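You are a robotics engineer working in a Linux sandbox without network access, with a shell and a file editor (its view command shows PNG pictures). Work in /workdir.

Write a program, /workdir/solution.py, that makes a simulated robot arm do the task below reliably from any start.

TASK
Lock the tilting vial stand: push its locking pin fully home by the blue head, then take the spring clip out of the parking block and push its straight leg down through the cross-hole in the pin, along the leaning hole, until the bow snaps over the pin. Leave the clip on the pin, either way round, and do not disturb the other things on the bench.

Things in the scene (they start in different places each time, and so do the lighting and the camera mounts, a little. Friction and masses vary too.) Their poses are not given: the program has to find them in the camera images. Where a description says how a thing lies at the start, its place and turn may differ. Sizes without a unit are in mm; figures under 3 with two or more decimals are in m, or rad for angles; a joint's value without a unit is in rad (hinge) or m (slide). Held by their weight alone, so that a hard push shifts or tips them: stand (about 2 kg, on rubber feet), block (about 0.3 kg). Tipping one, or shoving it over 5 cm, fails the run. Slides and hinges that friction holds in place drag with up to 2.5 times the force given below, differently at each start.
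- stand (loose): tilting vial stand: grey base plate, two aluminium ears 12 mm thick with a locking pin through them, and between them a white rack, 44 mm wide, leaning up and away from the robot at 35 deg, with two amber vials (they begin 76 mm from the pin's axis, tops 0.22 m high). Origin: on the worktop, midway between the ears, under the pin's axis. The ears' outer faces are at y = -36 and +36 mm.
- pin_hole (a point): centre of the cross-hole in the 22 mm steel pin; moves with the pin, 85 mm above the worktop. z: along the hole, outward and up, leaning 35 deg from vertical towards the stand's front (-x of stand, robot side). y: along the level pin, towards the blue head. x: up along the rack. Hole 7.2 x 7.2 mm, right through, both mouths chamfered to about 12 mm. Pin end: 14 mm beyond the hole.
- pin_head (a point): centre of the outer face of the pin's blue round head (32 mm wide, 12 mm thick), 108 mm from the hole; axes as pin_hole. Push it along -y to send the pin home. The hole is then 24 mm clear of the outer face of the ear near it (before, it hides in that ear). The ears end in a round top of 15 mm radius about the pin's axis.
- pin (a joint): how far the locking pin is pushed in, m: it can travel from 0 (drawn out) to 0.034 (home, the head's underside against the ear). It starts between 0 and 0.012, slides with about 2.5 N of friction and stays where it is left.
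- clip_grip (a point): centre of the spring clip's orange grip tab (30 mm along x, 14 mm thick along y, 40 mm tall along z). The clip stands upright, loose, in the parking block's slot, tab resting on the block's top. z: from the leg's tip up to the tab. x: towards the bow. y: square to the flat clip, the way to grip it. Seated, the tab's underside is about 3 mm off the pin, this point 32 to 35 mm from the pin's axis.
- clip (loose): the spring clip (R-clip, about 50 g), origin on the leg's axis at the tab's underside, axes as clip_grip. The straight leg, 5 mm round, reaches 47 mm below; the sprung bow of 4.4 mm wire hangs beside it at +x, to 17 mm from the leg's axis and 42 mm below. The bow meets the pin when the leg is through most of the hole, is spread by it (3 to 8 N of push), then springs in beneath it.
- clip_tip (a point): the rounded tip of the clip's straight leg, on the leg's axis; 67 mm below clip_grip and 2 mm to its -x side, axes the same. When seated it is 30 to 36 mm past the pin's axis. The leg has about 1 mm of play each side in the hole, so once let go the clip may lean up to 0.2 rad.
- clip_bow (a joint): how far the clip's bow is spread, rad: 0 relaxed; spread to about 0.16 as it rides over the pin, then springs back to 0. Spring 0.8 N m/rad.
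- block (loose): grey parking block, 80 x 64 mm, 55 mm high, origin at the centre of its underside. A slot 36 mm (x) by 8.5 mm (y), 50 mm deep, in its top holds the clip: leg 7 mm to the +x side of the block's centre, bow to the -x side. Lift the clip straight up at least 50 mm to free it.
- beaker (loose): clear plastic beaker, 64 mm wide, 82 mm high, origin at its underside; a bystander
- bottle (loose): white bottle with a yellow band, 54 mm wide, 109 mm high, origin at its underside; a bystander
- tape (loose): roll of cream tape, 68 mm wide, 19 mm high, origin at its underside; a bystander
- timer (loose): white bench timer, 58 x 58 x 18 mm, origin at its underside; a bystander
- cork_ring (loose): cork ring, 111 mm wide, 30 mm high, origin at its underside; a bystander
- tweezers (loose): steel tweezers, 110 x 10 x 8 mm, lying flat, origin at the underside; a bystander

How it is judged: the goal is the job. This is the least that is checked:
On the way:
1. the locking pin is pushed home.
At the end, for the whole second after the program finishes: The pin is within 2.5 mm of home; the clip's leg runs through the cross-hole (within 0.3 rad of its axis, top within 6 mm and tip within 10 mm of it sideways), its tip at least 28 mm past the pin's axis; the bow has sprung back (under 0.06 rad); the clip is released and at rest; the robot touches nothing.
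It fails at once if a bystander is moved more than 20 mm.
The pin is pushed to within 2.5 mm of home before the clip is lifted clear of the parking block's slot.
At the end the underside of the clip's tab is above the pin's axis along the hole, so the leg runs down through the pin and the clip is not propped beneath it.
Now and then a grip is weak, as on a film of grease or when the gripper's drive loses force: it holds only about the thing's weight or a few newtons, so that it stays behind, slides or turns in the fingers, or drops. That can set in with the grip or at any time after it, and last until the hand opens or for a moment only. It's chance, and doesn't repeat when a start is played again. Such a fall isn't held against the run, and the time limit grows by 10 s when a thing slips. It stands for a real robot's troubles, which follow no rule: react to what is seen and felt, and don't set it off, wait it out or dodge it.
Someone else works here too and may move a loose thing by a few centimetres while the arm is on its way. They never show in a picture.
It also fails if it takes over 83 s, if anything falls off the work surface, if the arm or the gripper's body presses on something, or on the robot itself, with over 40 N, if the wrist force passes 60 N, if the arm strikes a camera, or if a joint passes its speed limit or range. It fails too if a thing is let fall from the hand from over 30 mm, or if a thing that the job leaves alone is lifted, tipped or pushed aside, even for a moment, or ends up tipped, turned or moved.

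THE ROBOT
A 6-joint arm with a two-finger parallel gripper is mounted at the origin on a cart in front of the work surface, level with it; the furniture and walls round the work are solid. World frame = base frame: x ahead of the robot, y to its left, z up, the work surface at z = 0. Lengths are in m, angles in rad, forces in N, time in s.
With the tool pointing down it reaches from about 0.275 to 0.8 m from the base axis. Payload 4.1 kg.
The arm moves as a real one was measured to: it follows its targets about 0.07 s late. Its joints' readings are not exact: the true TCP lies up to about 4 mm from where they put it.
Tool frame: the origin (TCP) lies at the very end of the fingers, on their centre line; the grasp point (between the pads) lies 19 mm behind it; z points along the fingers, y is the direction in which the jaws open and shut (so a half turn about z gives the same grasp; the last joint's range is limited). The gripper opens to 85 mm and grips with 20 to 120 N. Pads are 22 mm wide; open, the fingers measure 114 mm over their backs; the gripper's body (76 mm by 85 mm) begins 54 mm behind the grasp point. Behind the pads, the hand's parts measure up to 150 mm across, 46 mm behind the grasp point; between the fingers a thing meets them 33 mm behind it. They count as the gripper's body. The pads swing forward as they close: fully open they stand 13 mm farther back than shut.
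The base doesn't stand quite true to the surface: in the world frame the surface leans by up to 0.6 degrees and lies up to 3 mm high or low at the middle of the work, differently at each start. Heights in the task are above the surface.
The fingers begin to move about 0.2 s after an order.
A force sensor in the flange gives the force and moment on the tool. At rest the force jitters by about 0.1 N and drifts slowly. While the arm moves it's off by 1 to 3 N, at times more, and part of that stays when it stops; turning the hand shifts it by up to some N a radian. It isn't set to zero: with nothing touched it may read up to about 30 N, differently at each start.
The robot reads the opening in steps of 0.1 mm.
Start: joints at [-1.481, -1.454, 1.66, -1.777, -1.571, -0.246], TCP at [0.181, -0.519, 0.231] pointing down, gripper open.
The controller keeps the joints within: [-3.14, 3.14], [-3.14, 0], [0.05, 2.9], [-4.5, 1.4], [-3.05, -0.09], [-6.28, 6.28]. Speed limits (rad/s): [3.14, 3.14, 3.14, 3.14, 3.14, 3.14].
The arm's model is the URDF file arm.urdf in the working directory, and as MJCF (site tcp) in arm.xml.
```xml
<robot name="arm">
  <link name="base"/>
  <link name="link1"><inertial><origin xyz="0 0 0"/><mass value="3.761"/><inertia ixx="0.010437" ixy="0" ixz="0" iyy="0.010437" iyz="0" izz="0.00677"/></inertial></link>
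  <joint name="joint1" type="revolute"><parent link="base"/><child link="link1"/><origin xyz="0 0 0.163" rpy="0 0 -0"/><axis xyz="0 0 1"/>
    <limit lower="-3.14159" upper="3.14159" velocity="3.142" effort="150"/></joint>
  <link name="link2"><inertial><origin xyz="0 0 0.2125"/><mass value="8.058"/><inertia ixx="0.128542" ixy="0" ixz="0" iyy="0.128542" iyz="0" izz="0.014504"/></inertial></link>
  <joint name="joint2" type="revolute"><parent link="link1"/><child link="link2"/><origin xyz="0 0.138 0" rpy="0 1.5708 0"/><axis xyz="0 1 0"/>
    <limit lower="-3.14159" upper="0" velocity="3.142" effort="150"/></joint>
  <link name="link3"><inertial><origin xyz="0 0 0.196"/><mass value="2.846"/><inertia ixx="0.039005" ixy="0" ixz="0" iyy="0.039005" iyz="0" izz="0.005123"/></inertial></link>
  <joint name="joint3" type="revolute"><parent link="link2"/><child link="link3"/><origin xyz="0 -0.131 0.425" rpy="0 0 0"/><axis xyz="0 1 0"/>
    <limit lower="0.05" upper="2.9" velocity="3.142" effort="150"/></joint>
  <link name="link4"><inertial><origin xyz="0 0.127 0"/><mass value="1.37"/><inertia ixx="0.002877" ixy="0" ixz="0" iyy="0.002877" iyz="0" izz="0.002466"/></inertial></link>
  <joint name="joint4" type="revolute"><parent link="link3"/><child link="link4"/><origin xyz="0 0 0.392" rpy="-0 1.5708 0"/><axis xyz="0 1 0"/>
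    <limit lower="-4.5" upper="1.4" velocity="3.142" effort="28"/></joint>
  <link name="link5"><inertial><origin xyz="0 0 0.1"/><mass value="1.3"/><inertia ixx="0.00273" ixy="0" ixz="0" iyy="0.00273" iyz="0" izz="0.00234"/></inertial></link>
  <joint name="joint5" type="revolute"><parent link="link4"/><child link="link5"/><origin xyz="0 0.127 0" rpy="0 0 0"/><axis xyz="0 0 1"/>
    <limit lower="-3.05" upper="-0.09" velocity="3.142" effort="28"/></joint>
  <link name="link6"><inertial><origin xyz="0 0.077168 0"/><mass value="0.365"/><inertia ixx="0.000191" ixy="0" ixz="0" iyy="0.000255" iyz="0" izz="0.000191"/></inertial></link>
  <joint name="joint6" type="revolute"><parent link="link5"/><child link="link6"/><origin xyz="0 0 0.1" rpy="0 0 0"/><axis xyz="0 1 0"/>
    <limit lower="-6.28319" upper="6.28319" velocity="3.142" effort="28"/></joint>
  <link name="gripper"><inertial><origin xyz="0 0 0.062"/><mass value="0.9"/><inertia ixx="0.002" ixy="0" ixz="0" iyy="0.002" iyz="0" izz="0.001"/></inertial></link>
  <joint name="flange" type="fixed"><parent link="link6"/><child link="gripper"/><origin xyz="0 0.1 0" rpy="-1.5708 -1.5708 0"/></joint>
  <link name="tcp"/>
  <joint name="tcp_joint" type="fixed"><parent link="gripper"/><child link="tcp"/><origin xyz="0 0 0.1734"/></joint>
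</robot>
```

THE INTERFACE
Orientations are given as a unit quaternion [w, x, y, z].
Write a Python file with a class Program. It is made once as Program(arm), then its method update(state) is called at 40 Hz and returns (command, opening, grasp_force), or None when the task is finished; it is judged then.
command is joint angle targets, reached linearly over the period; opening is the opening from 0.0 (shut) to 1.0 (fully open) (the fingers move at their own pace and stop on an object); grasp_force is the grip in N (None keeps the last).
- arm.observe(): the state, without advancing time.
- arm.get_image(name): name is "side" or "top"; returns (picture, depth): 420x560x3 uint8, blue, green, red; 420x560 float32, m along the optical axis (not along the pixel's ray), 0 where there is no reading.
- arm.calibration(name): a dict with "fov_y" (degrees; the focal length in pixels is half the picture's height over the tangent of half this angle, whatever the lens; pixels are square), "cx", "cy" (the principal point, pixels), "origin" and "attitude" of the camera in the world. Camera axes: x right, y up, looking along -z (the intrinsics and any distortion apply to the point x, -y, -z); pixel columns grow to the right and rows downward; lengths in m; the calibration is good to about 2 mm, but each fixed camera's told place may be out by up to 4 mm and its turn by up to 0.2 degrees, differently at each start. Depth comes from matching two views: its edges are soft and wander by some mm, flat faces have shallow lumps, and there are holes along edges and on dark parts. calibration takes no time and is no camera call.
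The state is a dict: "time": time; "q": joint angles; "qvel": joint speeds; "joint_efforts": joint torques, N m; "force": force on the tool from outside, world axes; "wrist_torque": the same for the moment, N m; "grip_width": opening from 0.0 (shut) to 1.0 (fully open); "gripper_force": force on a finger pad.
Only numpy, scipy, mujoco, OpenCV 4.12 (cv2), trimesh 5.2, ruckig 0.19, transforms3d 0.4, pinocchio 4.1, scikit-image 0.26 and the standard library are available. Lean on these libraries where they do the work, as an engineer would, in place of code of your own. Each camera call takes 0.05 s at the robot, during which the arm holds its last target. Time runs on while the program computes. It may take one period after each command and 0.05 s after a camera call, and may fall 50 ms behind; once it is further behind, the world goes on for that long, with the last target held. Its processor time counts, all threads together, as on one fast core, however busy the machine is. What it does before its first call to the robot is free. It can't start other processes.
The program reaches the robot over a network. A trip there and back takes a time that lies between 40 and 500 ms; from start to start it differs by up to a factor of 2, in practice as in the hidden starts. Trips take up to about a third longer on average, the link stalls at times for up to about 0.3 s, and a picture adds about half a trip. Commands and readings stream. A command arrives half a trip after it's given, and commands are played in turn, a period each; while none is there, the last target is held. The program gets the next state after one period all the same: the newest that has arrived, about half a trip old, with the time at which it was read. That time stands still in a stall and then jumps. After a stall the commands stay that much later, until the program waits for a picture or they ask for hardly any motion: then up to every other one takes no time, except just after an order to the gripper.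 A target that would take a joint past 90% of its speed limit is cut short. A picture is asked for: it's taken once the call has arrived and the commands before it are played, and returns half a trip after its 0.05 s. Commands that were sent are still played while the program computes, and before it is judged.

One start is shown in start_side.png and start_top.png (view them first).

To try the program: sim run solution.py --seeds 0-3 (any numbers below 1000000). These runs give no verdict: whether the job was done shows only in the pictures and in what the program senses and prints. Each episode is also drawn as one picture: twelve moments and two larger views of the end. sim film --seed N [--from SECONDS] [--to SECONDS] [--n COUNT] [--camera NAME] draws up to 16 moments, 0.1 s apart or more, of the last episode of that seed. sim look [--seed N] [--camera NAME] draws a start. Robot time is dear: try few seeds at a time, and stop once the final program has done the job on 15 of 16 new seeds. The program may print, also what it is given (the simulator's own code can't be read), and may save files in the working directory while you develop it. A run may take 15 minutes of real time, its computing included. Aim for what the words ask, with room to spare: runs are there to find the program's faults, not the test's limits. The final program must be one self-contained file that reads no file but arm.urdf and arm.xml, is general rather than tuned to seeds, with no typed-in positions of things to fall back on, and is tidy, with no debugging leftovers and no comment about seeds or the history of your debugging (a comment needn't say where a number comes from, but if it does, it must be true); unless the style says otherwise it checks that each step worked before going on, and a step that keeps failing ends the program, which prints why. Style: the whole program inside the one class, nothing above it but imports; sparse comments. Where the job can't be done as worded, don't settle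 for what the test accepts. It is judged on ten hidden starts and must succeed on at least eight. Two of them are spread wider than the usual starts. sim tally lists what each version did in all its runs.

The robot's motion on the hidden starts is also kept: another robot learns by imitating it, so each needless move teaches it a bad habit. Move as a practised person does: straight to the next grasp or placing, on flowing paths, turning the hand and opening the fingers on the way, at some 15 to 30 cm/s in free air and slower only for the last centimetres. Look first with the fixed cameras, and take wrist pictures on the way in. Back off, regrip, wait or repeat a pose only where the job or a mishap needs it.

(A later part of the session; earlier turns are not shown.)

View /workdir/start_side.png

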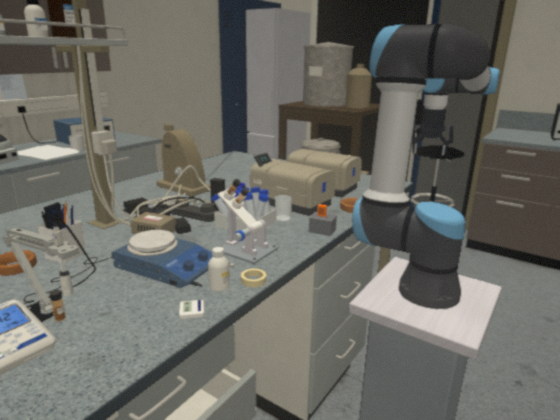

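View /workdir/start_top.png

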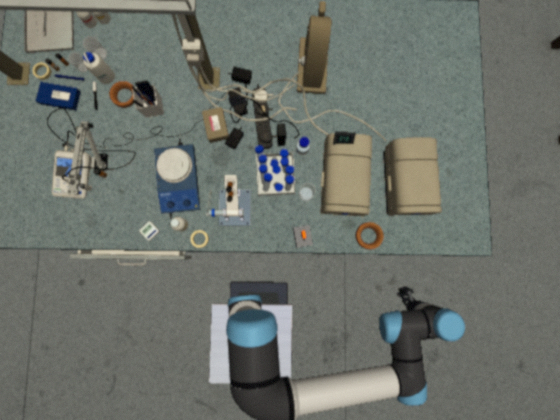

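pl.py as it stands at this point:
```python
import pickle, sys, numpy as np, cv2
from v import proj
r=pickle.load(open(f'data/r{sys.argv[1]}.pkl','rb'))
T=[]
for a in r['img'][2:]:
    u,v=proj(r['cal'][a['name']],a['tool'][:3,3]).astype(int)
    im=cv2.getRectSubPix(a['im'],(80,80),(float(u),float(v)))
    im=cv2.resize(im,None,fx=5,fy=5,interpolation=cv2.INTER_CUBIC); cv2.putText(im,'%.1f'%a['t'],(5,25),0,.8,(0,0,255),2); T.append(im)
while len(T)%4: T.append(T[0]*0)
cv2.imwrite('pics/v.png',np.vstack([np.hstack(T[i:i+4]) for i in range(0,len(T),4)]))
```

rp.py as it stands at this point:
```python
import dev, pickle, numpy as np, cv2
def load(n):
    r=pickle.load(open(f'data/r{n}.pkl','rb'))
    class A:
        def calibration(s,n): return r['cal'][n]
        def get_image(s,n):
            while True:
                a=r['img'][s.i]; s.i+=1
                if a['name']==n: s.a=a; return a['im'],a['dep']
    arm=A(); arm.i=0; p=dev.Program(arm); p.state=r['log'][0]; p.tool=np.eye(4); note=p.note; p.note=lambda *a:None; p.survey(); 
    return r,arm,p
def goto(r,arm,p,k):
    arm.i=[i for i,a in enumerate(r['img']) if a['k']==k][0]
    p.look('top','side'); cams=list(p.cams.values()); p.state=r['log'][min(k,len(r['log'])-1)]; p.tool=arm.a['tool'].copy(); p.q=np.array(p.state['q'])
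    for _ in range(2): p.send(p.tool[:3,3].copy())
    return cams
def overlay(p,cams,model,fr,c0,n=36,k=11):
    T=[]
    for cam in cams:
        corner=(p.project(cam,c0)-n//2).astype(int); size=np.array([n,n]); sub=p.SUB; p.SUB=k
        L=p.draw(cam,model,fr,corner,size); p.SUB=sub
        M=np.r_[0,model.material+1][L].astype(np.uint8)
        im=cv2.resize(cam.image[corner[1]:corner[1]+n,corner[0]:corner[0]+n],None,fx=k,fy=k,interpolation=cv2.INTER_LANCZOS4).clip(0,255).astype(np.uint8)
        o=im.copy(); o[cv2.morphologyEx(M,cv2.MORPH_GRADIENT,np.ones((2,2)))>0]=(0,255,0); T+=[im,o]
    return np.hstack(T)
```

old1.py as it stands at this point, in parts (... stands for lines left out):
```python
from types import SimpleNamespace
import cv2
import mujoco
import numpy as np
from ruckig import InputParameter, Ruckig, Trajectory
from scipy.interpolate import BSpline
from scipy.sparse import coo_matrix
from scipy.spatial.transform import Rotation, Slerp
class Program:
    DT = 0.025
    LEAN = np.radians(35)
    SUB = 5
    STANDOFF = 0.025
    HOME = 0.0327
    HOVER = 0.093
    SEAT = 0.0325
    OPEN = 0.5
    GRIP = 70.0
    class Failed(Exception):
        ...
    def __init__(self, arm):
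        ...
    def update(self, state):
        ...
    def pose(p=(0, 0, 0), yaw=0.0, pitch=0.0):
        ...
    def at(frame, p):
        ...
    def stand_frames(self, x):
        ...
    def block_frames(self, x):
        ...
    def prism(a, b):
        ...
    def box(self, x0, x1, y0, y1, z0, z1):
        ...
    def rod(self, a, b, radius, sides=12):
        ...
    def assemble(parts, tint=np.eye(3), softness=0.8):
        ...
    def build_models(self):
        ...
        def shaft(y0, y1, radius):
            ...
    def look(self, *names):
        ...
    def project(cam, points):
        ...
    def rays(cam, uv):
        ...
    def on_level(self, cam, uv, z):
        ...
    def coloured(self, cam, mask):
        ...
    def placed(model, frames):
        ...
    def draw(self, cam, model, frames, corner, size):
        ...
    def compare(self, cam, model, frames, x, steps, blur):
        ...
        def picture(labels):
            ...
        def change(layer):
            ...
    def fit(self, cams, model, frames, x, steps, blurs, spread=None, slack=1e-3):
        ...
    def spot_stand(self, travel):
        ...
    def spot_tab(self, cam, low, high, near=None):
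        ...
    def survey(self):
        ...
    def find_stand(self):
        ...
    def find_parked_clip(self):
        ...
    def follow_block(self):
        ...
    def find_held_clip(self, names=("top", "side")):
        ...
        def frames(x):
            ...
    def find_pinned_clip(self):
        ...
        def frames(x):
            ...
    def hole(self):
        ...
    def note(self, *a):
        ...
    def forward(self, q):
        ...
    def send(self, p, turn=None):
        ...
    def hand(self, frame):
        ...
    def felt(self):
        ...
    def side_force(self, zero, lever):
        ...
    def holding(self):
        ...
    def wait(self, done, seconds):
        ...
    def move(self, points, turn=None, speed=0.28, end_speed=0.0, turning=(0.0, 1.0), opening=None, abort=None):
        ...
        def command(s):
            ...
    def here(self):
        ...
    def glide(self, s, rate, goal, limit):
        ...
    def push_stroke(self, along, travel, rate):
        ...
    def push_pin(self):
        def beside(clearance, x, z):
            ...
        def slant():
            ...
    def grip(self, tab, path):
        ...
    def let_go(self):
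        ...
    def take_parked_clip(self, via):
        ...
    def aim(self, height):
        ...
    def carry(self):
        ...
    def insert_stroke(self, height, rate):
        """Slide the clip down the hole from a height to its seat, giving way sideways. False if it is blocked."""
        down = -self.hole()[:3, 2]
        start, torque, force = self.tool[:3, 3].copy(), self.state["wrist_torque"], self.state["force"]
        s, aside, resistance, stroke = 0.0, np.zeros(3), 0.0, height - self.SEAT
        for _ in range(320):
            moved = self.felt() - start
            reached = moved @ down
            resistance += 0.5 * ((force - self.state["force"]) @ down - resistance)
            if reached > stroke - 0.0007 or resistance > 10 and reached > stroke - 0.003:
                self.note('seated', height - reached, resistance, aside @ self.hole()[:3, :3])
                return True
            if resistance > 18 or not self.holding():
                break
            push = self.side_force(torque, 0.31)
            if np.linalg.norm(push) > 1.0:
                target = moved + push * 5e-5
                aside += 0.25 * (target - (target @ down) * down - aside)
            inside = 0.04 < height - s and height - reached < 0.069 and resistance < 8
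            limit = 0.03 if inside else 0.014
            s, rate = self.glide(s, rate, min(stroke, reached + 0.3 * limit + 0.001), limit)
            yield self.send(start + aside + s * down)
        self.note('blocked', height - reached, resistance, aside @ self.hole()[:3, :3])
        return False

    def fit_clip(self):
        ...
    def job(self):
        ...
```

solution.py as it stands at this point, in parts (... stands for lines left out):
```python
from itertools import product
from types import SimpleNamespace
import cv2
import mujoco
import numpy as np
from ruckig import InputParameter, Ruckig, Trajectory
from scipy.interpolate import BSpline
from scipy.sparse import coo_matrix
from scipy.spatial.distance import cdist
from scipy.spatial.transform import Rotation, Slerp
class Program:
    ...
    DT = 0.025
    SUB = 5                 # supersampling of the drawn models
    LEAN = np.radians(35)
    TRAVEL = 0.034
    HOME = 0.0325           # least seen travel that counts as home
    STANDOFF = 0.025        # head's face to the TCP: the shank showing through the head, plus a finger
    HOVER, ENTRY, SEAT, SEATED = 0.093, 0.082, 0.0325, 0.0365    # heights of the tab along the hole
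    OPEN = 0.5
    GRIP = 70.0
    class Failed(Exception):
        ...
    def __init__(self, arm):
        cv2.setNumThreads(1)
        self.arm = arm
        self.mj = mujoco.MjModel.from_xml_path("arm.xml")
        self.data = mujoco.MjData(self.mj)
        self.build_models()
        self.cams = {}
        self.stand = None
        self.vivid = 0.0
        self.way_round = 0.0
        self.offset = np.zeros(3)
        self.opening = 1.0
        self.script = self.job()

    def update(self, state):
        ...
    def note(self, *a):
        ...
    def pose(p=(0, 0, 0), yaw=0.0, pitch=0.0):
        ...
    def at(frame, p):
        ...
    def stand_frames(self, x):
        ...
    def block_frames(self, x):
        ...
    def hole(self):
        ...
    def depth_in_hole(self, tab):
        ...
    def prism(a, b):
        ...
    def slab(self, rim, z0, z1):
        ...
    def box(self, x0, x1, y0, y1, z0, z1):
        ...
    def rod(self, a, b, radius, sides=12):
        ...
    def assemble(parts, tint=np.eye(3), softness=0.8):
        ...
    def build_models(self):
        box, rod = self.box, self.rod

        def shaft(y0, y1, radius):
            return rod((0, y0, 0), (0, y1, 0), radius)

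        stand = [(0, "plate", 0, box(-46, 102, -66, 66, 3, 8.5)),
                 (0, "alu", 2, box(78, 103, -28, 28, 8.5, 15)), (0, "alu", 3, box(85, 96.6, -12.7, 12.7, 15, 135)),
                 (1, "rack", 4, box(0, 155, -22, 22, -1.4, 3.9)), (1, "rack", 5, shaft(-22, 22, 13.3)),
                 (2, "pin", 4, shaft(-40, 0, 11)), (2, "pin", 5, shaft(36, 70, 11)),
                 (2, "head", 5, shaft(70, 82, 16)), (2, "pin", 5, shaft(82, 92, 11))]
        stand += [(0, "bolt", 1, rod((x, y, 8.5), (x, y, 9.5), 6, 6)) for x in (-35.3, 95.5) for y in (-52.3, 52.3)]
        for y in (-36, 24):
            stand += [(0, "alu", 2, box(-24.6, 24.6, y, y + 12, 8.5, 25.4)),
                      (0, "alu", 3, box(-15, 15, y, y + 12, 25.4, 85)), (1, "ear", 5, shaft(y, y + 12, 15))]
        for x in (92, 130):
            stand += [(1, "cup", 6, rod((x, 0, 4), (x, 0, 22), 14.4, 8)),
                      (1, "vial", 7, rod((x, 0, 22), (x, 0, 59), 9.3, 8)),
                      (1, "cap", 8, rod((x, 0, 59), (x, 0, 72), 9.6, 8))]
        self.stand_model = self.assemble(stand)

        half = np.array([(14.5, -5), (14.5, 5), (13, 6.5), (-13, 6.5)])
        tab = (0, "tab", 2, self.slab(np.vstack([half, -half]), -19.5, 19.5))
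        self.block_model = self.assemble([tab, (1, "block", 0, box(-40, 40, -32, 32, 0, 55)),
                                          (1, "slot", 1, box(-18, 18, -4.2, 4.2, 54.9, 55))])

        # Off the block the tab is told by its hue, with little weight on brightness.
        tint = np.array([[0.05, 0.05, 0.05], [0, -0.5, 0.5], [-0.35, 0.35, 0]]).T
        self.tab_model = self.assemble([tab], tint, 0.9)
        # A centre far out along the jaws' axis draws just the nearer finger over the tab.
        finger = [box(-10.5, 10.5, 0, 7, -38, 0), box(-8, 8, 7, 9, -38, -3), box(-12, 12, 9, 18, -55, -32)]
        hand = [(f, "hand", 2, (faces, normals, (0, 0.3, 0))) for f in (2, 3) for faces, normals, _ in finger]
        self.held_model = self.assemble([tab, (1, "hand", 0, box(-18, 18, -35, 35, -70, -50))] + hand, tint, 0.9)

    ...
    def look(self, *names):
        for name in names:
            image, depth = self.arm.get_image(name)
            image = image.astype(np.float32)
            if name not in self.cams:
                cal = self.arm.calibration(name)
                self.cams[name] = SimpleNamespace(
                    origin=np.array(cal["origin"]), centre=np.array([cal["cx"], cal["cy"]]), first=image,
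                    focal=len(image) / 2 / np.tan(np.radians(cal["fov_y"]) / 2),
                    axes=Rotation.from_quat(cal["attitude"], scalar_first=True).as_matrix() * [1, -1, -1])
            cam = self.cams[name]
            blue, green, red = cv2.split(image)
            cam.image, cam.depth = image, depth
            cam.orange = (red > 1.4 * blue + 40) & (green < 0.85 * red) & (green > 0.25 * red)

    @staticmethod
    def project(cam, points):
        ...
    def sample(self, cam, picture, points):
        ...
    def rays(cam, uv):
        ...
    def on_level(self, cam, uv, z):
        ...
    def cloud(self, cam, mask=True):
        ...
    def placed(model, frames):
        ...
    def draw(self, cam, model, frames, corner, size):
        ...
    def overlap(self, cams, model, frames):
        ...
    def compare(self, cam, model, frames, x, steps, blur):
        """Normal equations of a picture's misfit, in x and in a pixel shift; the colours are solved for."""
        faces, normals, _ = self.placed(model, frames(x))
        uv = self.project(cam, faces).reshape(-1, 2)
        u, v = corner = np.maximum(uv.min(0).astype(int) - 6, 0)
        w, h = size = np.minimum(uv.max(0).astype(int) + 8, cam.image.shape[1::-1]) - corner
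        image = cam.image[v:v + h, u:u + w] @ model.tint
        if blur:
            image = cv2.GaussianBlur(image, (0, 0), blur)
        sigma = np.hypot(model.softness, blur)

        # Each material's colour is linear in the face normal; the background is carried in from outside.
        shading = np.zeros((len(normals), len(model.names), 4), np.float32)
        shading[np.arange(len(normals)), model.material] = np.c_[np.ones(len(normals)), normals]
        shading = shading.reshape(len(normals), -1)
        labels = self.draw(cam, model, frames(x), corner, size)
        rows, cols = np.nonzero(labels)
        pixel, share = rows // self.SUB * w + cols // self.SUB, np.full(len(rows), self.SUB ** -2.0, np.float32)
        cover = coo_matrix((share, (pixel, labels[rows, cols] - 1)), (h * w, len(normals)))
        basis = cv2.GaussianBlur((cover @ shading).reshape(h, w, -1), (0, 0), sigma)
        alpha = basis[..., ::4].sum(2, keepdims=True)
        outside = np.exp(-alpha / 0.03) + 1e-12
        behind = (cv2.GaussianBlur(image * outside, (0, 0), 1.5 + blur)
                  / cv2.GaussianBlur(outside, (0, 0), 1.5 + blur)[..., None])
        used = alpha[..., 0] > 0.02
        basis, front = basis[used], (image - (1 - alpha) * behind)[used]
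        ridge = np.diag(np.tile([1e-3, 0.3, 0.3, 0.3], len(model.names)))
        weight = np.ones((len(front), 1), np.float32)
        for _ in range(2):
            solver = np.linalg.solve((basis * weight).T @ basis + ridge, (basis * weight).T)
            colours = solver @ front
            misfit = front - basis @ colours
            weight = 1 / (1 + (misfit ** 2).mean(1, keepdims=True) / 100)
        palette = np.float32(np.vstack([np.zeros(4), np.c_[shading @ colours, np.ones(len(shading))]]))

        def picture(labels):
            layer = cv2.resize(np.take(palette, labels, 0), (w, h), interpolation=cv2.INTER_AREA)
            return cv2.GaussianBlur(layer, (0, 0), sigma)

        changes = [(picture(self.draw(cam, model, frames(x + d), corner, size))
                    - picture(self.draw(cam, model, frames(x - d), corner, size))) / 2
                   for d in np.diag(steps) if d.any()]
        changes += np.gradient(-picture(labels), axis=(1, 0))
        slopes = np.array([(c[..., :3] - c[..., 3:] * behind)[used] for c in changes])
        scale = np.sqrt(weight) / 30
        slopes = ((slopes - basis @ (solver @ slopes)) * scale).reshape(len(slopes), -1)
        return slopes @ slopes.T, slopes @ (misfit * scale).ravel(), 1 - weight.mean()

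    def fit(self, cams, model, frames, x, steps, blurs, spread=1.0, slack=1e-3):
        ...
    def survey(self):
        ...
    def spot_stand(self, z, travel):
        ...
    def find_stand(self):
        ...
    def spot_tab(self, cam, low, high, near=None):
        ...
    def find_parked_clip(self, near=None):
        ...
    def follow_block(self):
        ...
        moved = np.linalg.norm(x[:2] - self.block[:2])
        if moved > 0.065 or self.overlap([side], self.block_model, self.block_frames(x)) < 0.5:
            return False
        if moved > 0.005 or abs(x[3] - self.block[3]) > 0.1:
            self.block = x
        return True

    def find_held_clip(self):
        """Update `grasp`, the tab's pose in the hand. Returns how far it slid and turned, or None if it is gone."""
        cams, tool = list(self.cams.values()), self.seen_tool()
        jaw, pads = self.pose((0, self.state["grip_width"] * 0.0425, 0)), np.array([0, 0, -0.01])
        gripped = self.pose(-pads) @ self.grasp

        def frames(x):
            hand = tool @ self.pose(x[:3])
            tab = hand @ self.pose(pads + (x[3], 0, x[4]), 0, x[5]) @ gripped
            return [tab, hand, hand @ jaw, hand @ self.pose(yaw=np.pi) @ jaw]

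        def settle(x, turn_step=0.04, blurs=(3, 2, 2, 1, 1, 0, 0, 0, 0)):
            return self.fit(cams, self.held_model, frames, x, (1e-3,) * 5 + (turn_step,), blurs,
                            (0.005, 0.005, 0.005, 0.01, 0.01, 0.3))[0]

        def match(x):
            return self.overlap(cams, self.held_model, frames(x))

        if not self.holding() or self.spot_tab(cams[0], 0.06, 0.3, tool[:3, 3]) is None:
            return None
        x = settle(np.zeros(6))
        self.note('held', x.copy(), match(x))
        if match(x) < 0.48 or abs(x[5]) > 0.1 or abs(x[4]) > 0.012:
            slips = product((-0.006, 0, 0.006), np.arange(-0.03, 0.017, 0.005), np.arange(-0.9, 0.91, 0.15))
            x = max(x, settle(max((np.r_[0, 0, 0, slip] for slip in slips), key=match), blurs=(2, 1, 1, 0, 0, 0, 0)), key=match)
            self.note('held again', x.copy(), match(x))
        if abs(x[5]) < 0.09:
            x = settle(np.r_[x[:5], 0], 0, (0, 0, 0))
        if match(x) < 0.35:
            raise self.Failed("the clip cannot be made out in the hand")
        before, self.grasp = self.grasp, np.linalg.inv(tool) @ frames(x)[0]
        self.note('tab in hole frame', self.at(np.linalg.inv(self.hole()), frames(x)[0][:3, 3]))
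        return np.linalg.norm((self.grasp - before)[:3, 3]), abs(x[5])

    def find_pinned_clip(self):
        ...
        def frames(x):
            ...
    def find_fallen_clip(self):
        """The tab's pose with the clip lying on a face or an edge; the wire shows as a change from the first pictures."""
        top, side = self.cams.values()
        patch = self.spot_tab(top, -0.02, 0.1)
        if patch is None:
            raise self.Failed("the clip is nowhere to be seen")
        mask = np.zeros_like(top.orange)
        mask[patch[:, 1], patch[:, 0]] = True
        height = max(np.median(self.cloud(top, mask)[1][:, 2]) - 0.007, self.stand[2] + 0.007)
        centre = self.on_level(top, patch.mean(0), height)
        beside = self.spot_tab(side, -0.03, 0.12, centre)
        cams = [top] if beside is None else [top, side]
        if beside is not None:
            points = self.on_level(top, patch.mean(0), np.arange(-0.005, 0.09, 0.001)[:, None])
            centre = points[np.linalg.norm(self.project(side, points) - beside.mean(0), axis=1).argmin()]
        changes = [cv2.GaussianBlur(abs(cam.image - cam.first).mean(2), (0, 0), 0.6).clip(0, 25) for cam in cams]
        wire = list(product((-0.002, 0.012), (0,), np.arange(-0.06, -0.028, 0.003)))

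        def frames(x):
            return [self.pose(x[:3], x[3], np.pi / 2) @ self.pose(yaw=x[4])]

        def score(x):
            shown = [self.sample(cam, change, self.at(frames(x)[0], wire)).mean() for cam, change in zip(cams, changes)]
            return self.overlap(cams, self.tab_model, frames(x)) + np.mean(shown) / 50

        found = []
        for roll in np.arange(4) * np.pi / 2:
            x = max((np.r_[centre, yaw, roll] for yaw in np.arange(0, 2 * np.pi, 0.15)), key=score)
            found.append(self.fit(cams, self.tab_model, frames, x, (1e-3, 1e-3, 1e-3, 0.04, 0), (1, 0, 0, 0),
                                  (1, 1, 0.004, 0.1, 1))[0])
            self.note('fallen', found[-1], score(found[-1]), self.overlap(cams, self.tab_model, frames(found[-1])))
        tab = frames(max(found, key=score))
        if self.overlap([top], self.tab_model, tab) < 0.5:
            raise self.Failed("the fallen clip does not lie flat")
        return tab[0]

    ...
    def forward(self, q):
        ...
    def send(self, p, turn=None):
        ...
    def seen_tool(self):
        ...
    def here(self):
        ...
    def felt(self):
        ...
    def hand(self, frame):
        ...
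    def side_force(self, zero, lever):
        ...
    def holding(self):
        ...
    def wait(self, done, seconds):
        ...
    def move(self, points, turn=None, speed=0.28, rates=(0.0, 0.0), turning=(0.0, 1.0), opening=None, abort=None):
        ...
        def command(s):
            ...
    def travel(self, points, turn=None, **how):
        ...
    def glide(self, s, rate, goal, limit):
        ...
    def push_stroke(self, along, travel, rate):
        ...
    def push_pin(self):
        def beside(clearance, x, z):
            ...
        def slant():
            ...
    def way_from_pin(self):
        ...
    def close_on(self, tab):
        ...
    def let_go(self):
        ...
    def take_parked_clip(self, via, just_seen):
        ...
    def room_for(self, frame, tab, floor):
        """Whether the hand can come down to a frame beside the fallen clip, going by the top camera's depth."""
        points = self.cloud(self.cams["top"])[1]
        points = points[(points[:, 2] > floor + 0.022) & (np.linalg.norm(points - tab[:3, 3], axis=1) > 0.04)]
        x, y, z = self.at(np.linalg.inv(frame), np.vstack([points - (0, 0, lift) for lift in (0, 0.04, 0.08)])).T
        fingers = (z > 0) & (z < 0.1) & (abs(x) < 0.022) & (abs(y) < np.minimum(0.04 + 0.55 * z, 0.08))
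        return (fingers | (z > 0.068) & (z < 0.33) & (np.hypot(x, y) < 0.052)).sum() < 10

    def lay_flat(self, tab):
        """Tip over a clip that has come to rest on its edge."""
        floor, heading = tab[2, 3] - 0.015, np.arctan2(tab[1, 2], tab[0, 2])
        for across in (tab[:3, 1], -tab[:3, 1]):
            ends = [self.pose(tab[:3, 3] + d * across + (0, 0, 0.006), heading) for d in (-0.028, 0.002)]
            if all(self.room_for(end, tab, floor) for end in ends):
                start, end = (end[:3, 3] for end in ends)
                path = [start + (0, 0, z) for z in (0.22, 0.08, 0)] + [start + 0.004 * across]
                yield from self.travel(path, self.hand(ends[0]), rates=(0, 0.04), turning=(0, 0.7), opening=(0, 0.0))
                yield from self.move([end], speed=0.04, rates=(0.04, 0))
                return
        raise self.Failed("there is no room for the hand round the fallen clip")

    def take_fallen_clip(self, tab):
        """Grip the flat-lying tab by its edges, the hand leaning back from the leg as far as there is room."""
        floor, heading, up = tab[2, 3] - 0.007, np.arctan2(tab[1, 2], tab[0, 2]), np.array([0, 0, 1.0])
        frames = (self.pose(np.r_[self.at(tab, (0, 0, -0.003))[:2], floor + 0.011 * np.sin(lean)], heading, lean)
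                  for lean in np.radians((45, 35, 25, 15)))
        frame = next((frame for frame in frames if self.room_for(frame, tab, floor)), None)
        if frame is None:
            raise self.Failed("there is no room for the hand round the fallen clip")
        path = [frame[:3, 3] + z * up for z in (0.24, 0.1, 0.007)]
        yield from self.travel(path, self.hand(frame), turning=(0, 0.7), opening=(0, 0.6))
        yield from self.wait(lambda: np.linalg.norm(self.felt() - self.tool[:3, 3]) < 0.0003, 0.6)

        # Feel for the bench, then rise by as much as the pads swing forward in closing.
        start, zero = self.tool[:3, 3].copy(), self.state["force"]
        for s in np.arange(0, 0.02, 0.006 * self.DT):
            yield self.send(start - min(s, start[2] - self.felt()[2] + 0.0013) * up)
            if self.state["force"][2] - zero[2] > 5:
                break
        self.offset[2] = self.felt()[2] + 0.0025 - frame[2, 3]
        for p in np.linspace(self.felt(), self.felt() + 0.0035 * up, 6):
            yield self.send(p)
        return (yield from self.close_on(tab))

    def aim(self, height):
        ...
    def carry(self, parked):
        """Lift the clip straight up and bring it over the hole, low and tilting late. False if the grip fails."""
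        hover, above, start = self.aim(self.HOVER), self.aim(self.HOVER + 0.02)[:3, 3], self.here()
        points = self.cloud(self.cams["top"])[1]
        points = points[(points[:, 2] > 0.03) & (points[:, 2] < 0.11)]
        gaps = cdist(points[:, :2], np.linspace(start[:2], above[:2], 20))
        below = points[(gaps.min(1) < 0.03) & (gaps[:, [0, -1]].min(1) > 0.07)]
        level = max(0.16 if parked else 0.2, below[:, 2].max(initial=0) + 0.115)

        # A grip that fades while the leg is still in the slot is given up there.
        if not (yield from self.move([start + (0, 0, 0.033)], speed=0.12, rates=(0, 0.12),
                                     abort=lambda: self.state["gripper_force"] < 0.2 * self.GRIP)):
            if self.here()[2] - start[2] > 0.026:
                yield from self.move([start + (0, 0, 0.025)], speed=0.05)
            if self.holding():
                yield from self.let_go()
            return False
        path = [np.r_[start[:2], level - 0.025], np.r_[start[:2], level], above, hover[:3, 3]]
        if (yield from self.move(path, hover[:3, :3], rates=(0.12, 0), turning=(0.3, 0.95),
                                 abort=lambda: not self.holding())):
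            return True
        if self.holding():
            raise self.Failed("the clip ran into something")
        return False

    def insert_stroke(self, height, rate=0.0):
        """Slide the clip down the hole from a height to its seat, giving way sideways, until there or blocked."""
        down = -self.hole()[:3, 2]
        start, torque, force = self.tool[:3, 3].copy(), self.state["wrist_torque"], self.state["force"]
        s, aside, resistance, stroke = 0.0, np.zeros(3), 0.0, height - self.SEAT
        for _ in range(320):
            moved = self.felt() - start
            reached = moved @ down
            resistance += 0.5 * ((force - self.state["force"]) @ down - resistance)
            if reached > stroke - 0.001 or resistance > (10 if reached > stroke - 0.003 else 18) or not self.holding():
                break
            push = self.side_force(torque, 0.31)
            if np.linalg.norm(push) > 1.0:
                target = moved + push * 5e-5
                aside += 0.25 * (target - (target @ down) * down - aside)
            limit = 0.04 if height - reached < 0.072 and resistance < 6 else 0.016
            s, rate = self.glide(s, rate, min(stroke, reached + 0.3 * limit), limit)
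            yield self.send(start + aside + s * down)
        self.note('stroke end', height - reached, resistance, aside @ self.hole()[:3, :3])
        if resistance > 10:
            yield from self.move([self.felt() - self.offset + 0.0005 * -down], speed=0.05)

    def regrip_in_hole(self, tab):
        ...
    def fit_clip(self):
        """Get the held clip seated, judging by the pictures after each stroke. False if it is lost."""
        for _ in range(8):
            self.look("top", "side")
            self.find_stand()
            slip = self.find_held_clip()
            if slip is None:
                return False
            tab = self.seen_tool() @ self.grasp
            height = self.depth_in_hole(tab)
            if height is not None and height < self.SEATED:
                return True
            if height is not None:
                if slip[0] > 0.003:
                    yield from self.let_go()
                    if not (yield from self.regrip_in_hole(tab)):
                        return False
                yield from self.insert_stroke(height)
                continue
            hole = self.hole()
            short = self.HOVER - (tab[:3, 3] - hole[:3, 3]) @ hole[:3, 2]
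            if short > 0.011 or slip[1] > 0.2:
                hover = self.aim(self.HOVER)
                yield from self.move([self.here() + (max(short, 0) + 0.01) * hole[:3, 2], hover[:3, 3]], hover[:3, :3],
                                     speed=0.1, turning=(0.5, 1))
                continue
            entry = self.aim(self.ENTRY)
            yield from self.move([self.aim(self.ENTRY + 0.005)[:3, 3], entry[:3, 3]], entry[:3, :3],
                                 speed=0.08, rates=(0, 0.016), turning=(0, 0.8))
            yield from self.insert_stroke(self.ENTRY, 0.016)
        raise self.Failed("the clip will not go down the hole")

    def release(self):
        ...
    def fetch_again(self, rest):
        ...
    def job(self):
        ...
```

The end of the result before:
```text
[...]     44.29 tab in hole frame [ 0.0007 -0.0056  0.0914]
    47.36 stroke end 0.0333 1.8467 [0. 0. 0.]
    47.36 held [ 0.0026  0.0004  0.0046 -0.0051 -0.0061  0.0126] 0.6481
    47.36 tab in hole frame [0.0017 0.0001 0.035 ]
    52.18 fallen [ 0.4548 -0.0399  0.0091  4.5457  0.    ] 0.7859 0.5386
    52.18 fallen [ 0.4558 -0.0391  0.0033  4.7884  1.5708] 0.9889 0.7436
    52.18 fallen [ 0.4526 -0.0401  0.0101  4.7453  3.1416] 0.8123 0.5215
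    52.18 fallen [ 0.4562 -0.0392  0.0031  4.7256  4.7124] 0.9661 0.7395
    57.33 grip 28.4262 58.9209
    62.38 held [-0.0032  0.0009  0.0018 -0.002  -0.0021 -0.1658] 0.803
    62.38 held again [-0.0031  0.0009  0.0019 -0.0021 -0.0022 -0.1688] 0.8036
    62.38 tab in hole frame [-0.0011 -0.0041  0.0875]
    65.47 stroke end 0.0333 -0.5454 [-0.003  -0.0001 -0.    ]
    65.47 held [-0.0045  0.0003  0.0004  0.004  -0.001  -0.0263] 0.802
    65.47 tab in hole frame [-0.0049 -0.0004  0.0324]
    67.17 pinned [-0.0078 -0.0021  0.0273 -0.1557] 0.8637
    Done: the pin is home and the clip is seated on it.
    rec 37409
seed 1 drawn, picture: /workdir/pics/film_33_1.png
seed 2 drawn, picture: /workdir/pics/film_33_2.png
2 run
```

```bash
cd /workdir; python pl.py 37409; cp pics/v.png pics/v2.png; python pl.py 35118; python - <<'E'
import cv2
a=cv2.imread('/workdir/pics/v2.png'); b=cv2.imread('/workdir/pics/v.png')
cv2.imwrite('/workdir/pics/v.png',cv2.resize(cv2.vconcat([a[:1600],b[:800]]),None,fx=.8,fy=.8,interpolation=cv2.INTER_AREA))
E
```

View /workdir/pics/v.png

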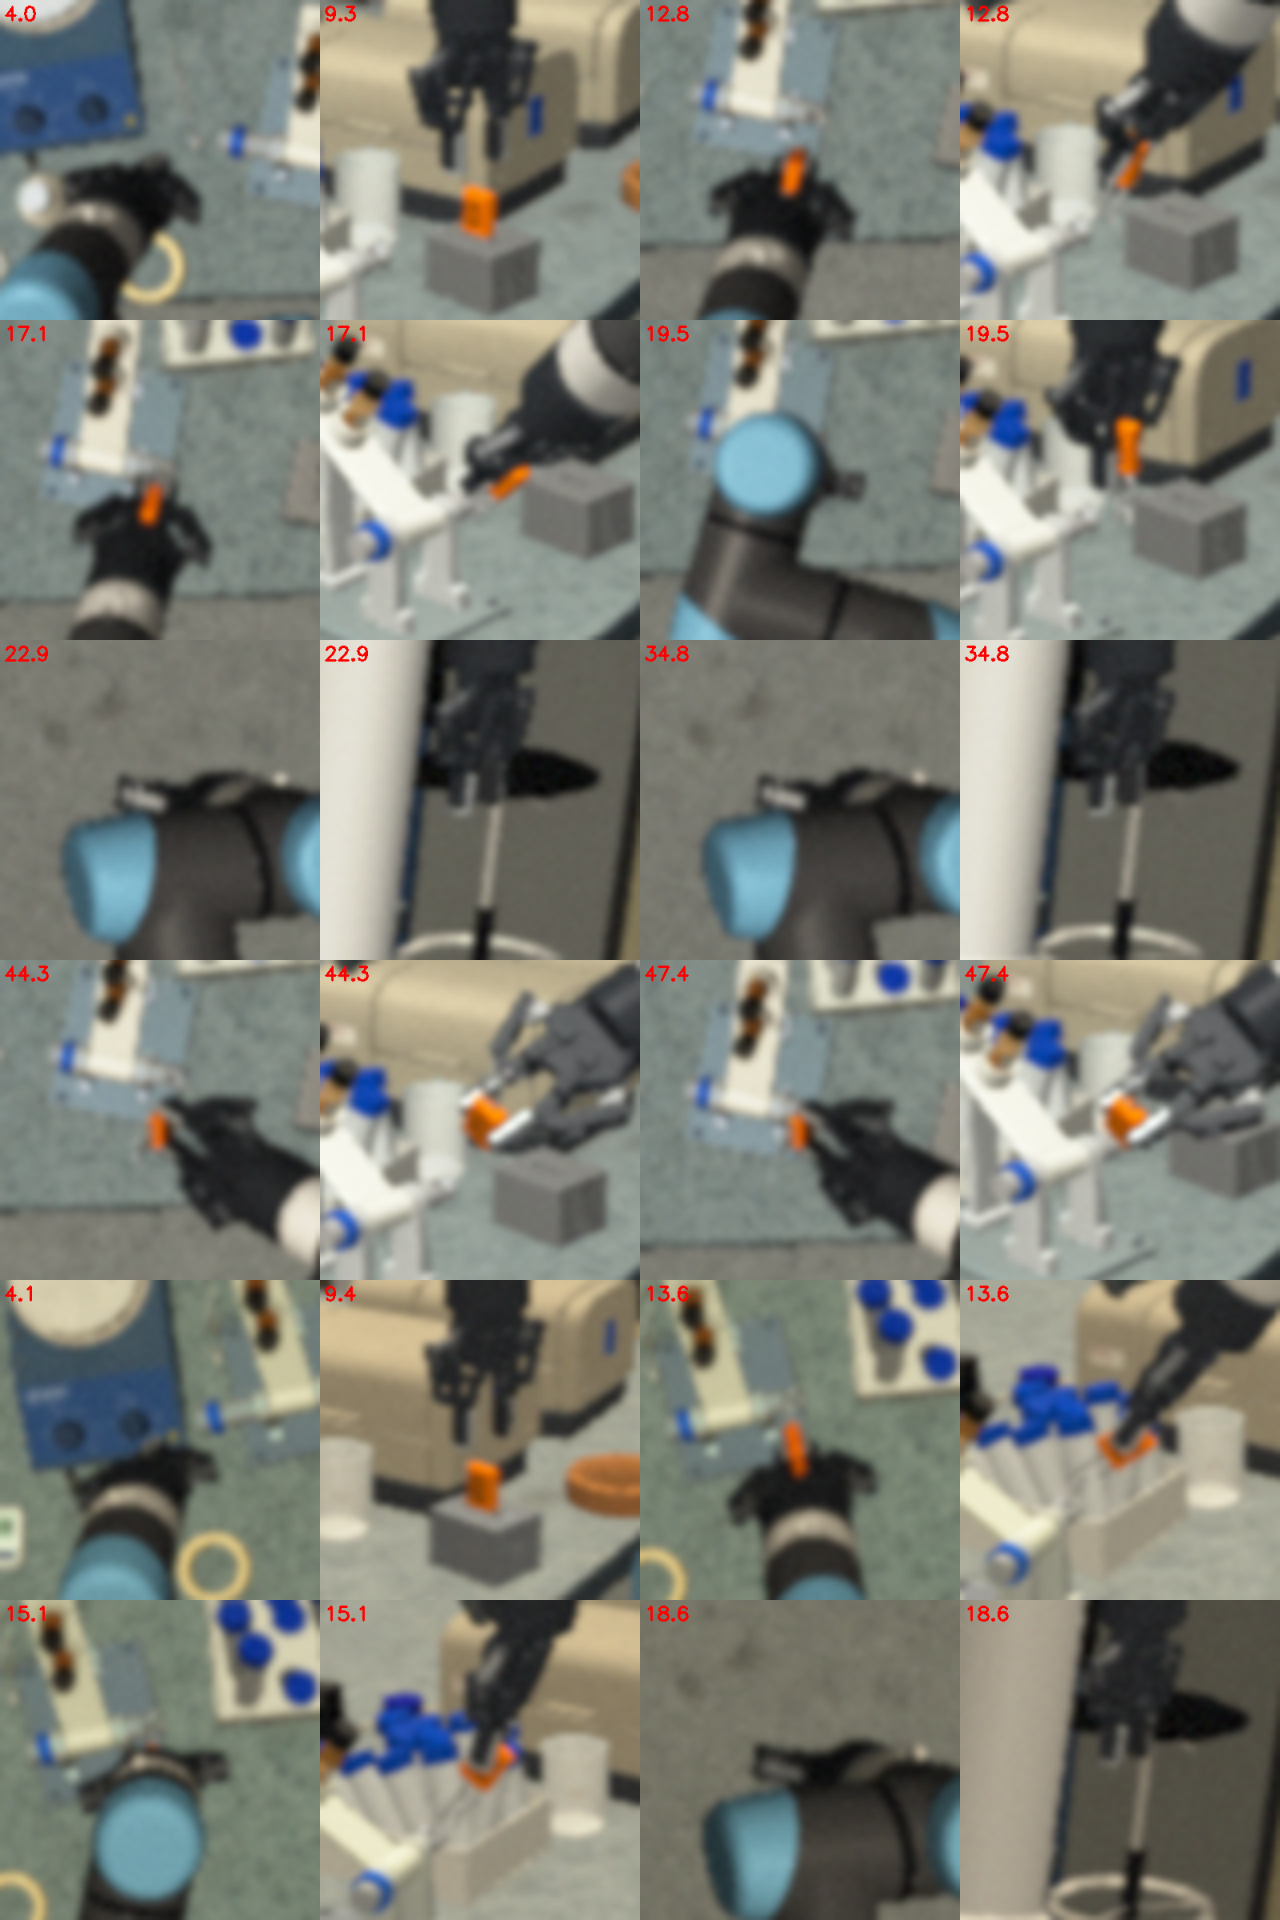

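```bash
cd /workdir; python - <<'E'
s=open('solution.py').read()
def rep(a,b):
    global s
    assert s.count(a)==1,(s.count(a),a); s=s.replace(a,b)
rep('''        self.held_model = self.assemble([tab, (1, "hand", 0, box(-18, 18, -35, 35, -70, -50))] + hand, tint, 0.9)
''','''        hand += [(1, "hand", 2, box(-17, 17, -35, 35, -73, -52)), (1, "body", 2, rod((0, 0, -73), (0, 0, -170), 38)),
                 (1, "body", 2, rod((0, 0, -170), (0, 0, -320), 48))]
        self.held_model = self.assemble([tab] + hand, tint, 0.9)
''')
rep("uv = self.project(cam, faces).reshape(-1, 2)","uv = self.project(cam, faces[model.names[model.material] != \"body\"]).reshape(-1, 2)")
rep('''        if not self.holding() or self.spot_tab(cams[0], 0.06, 0.3, tool[:3, 3]) is None:
            return None
''','')
rep('''Returns how far it slid and turned, or None if it is gone."""''','''Returns how far it has slid and turned."""''')
rep("def find_held_clip(self):","def find_held_clip(self, inserted):")
a=s.index("        if match(x) < 0.48 or"); b=s.index("            self.note('held again'")
s=s[:a]+'''        if match(x) < 0.48 or abs(x[5]) > 0.1 or abs(x[4]) > 0.012:
            slips = product((-0.006, 0, 0.006), np.arange(-0.03, 0.017, 0.005), np.arange(-0.9, 0.91, 0.15))
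            start = max((np.r_[x[:3] / 2, slip] for slip in slips), key=merit)
            x = max(x, settle(start, blurs=(1, 1, 0, 0, 0, 0)), key=merit)
'''+s[b:]
rep('''        x = settle(np.zeros(6))
''','''        def merit(x):
            return match(x) + 0.15 * (inserted and self.depth_in_hole(frames(x)[0]) is not None)

        x = settle(np.zeros(6))
''')
rep('''        for _ in range(8):
            self.look("top", "side")
            self.find_stand()
            slip = self.find_held_clip()
            if slip is None:
                return False
''','''        inserted = False
        for _ in range(8):
            self.look("top", "side")
            if not self.holding():
                return False
            self.find_stand()
            slip = self.find_held_clip(inserted)
''')
rep('''                yield from self.insert_stroke(height)
                continue
''','''                inserted = yield from self.insert_stroke(height)
                continue
''')
rep('''            if short > 0.011 or slip[1] > 0.2:
''','''            inserted = False
            if short > 0.011 or slip[1] > 0.2:
''')
rep("            yield from self.insert_stroke(self.ENTRY, 0.016)","            inserted = yield from self.insert_stroke(self.ENTRY, 0.016)")
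rep('''giving way sideways, until there or blocked."""''','''giving way sideways. False if it is blocked."""''')
rep('''speed=0.05)

    def regrip''','''speed=0.05)
        return reached > stroke - 0.005

    def regrip''')
# reference pictures
rep("centre=np.array([cal[\"cx\"], cal[\"cy\"]]), first=image,","centre=np.array([cal[\"cx\"], cal[\"cy\"]]), earlier=[],")
rep("            cam.image, cam.depth = image, depth\n","            cam.image, cam.depth = image, depth\n            if self.grasp is None:\n                cam.earlier.append(image)\n")
rep("        self.stand = None\n","        self.stand = self.block = self.grasp = None\n")
rep('''        changes = [cv2.GaussianBlur(abs(cam.image - cam.first).mean(2), (0, 0), 0.6).clip(0, 25) for cam in cams]
''','''        changes = [np.min([abs(cam.image - image).mean(2) for image in cam.earlier], 0) for cam in cams]
        changes = [cv2.GaussianBlur(change, (0, 0), 0.6).clip(0, 25) for change in changes]
''')
rep("a change from the first pictures","a change from earlier pictures")
a=s.index("    def lay_flat"); b=s.index("    def take_fallen_clip")
s=s[:a]+'''    def lay_flat(self, tab):
        """Roll a clip that has come to rest on its edge past its balance, and let it settle on a face."""
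        centre, up = tab[:3, 3] + (0, 0, 0.002), np.array([0, 0, 1.0])
        upright = self.pose(centre, np.arctan2(tab[1, 2], tab[0, 2]))
        turns = (Rotation.from_rotvec(angle * tab[:3, 2]).as_matrix() for angle in (0.7, -0.7))
        for turn in turns:
            rolled = self.pose(centre + 0.008 * up)
            rolled[:3, :3] = turn @ upright[:3, :3]
            if all(self.room_for(frame, tab, tab[2, 3] - 0.015) for frame in (upright, rolled)):
                yield from self.travel([centre + z * up for z in (0.22, 0.08, 0)], self.hand(upright), turning=(0, 0.7))
                if (yield from self.close_on(tab)):
                    yield from self.move([rolled[:3, 3]], self.hand(rolled))
                    yield from self.let_go()
                return
        raise self.Failed("there is no room for the hand round the fallen clip")

'''+s[b:]
open('solution.py','w').write(s)
E
cat > t9.py <<'E'
from rp import *
import time
def run(n,off,idx):
    r,arm,p=load(n); p.opening=0
    ks=sorted({a['k'] for a in r['img'] if a['name']=='side'})[2:]
    for j in idx:
        cams=goto(r,arm,p,ks[j]); p.stand[4]=.034; p.find_stand()
        if j==0:
            p.offset=p.hole()[:3,1]*off; p.grasp=np.eye(4); p.grasp[:3,:3]=np.diag([-1,1,-1]) if p.tool[0,0]<0 else np.diag([1,-1,-1]); p.grasp[2,3]=-.003
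        del p.note; t=time.time(); print(n,j,p.find_held_clip(j>0 and n!=35118),p.depth_in_hole(p.seen_tool()@p.grasp),'%.2f s'%(time.time()-t)); p.note=lambda *a:None
run(37409,-.005,(0,1)); run(35118,-.0012,(0,1)); run(40228,-.005,(0,1)); run(38435,0,(0,1)); run(62683,-.0015,())
E
export OMP_NUM_THREADS=1 OPENBLAS_NUM_THREADS=1; python t9.py
```

```text
12.77 held [-0.0007 -0.0014 -0.0011  0.0013 -0.0095 -0.1377] 0.4613
12.77 held again [-0.0005 -0.0015 -0.0009 -0.0001 -0.0101 -0.1568] 0.4752
12.77 tab in hole frame [-0.0038  0.0021  0.1041]
37409 0 (np.float64(0.011270592429736381), np.float64(0.156808903721912)) None 0.96 s
17.08 held [-0.0031  0.0001 -0.0144 -0.0013 -0.0064  0.1373] 0.5567
17.08 held again [-0.0035 -0.0002 -0.0155 -0.001  -0.0065  0.1575] 0.5678
17.08 tab in hole frame [-0.0122  0.0005  0.0574]
37409 1 (np.float64(0.02233682628190328), np.float64(0.15752872447319882)) 0.05736213913874147 1.10 s
13.63 held [-0.0042 -0.0019 -0.0003 -0.0028  0.0039  0.3116] 0.5392
13.63 held again [-0.0041 -0.0023 -0.0002 -0.0035  0.0036  0.3308] 0.5415
13.63 tab in hole frame [-0.0075  0.0025  0.0901]
35118 0 (np.float64(0.006480408019402913), np.float64(0.3308249555772298)) None 0.83 s
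15.07 held [-0.004  -0.0061 -0.0006  0.0047 -0.0024  0.0632] 0.6513
15.07 tab in hole frame [0.0004 0.0085 0.0965]
35118 1 (np.float64(0.007926824735470303), np.float64(0.0)) None 0.31 s
12.81 held [-0.0016 -0.0011 -0.0027 -0.001   0.0003  0.0397] 0.5241
12.81 tab in hole frame [-0.0049  0.0022  0.0953]
40228 0 (np.float64(0.0036403793894337795), np.float64(0.0)) None 0.35 s
16.08 held [-0.0011 -0.0011 -0.0026  0.0004  0.001   0.0445] 0.5027
16.08 tab in hole frame [-0.0034  0.0019  0.0341]
40228 1 (np.float64(0.0015436530224653244), np.float64(0.0)) 0.03412419770425107 0.39 s
11.71 held [-0.0012 -0.002  -0.0012 -0.0028 -0.0017  0.0501] 0.5989
11.71 tab in hole frame [-0.0053  0.0019  0.096 ]
38435 0 (np.float64(0.004869297054359018), np.float64(0.0)) None 0.22 s
14.78 held [-0.0007 -0.0017 -0.0015  0.0013 -0.0003  0.0188] 0.58
14.78 tab in hole frame [-0.0041  0.0035  0.0362]
38435 1 (np.float64(0.0026044375880046383), np.float64(0.0)) 0.03616207235564445 0.24 s
```

```bash
cd /workdir; cat > t10.py <<'E'
from rp import *
import sys
out=[]
def run(n,off,idx):
    r,arm,p=load(n); p.opening=0
    ks=sorted({a['k'] for a in r['img'] if a['name']=='side'})[2:]
    for j in idx:
        cams=goto(r,arm,p,ks[j]); p.stand[4]=.034; p.find_stand()
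        if j==0:
            p.offset=p.hole()[:3,1]*off; p.grasp=np.eye(4); p.grasp[:3,:3]=np.diag([-1,1,-1]) if p.tool[0,0]<0 else np.diag([1,-1,-1]); p.grasp[2,3]=-.003
        fits=[]; f0=type(p).fit
        def fit(*a,**k):
            R=f0(p,*a,**k); fits.append((a,R)); return R
        p.fit=fit; del p.note; p.find_held_clip(j>0 and n!=35118); p.note=lambda *a:None; del p.fit
        a,R=fits[-1]; fr=a[2](R[0]); out.append(overlay(p,cams,a[1],fr,fr[0][:3,3],44,8))
run(37409,-.005,(0,1)); run(35118,-.0012,(0,1)); run(38435,0,(0,))
cv2.imwrite('pics/v.png',np.vstack(out))
E
export OMP_NUM_THREADS=1 OPENBLAS_NUM_THREADS=1; python t10.py >/dev/null
```

View /workdir/pics/v.png

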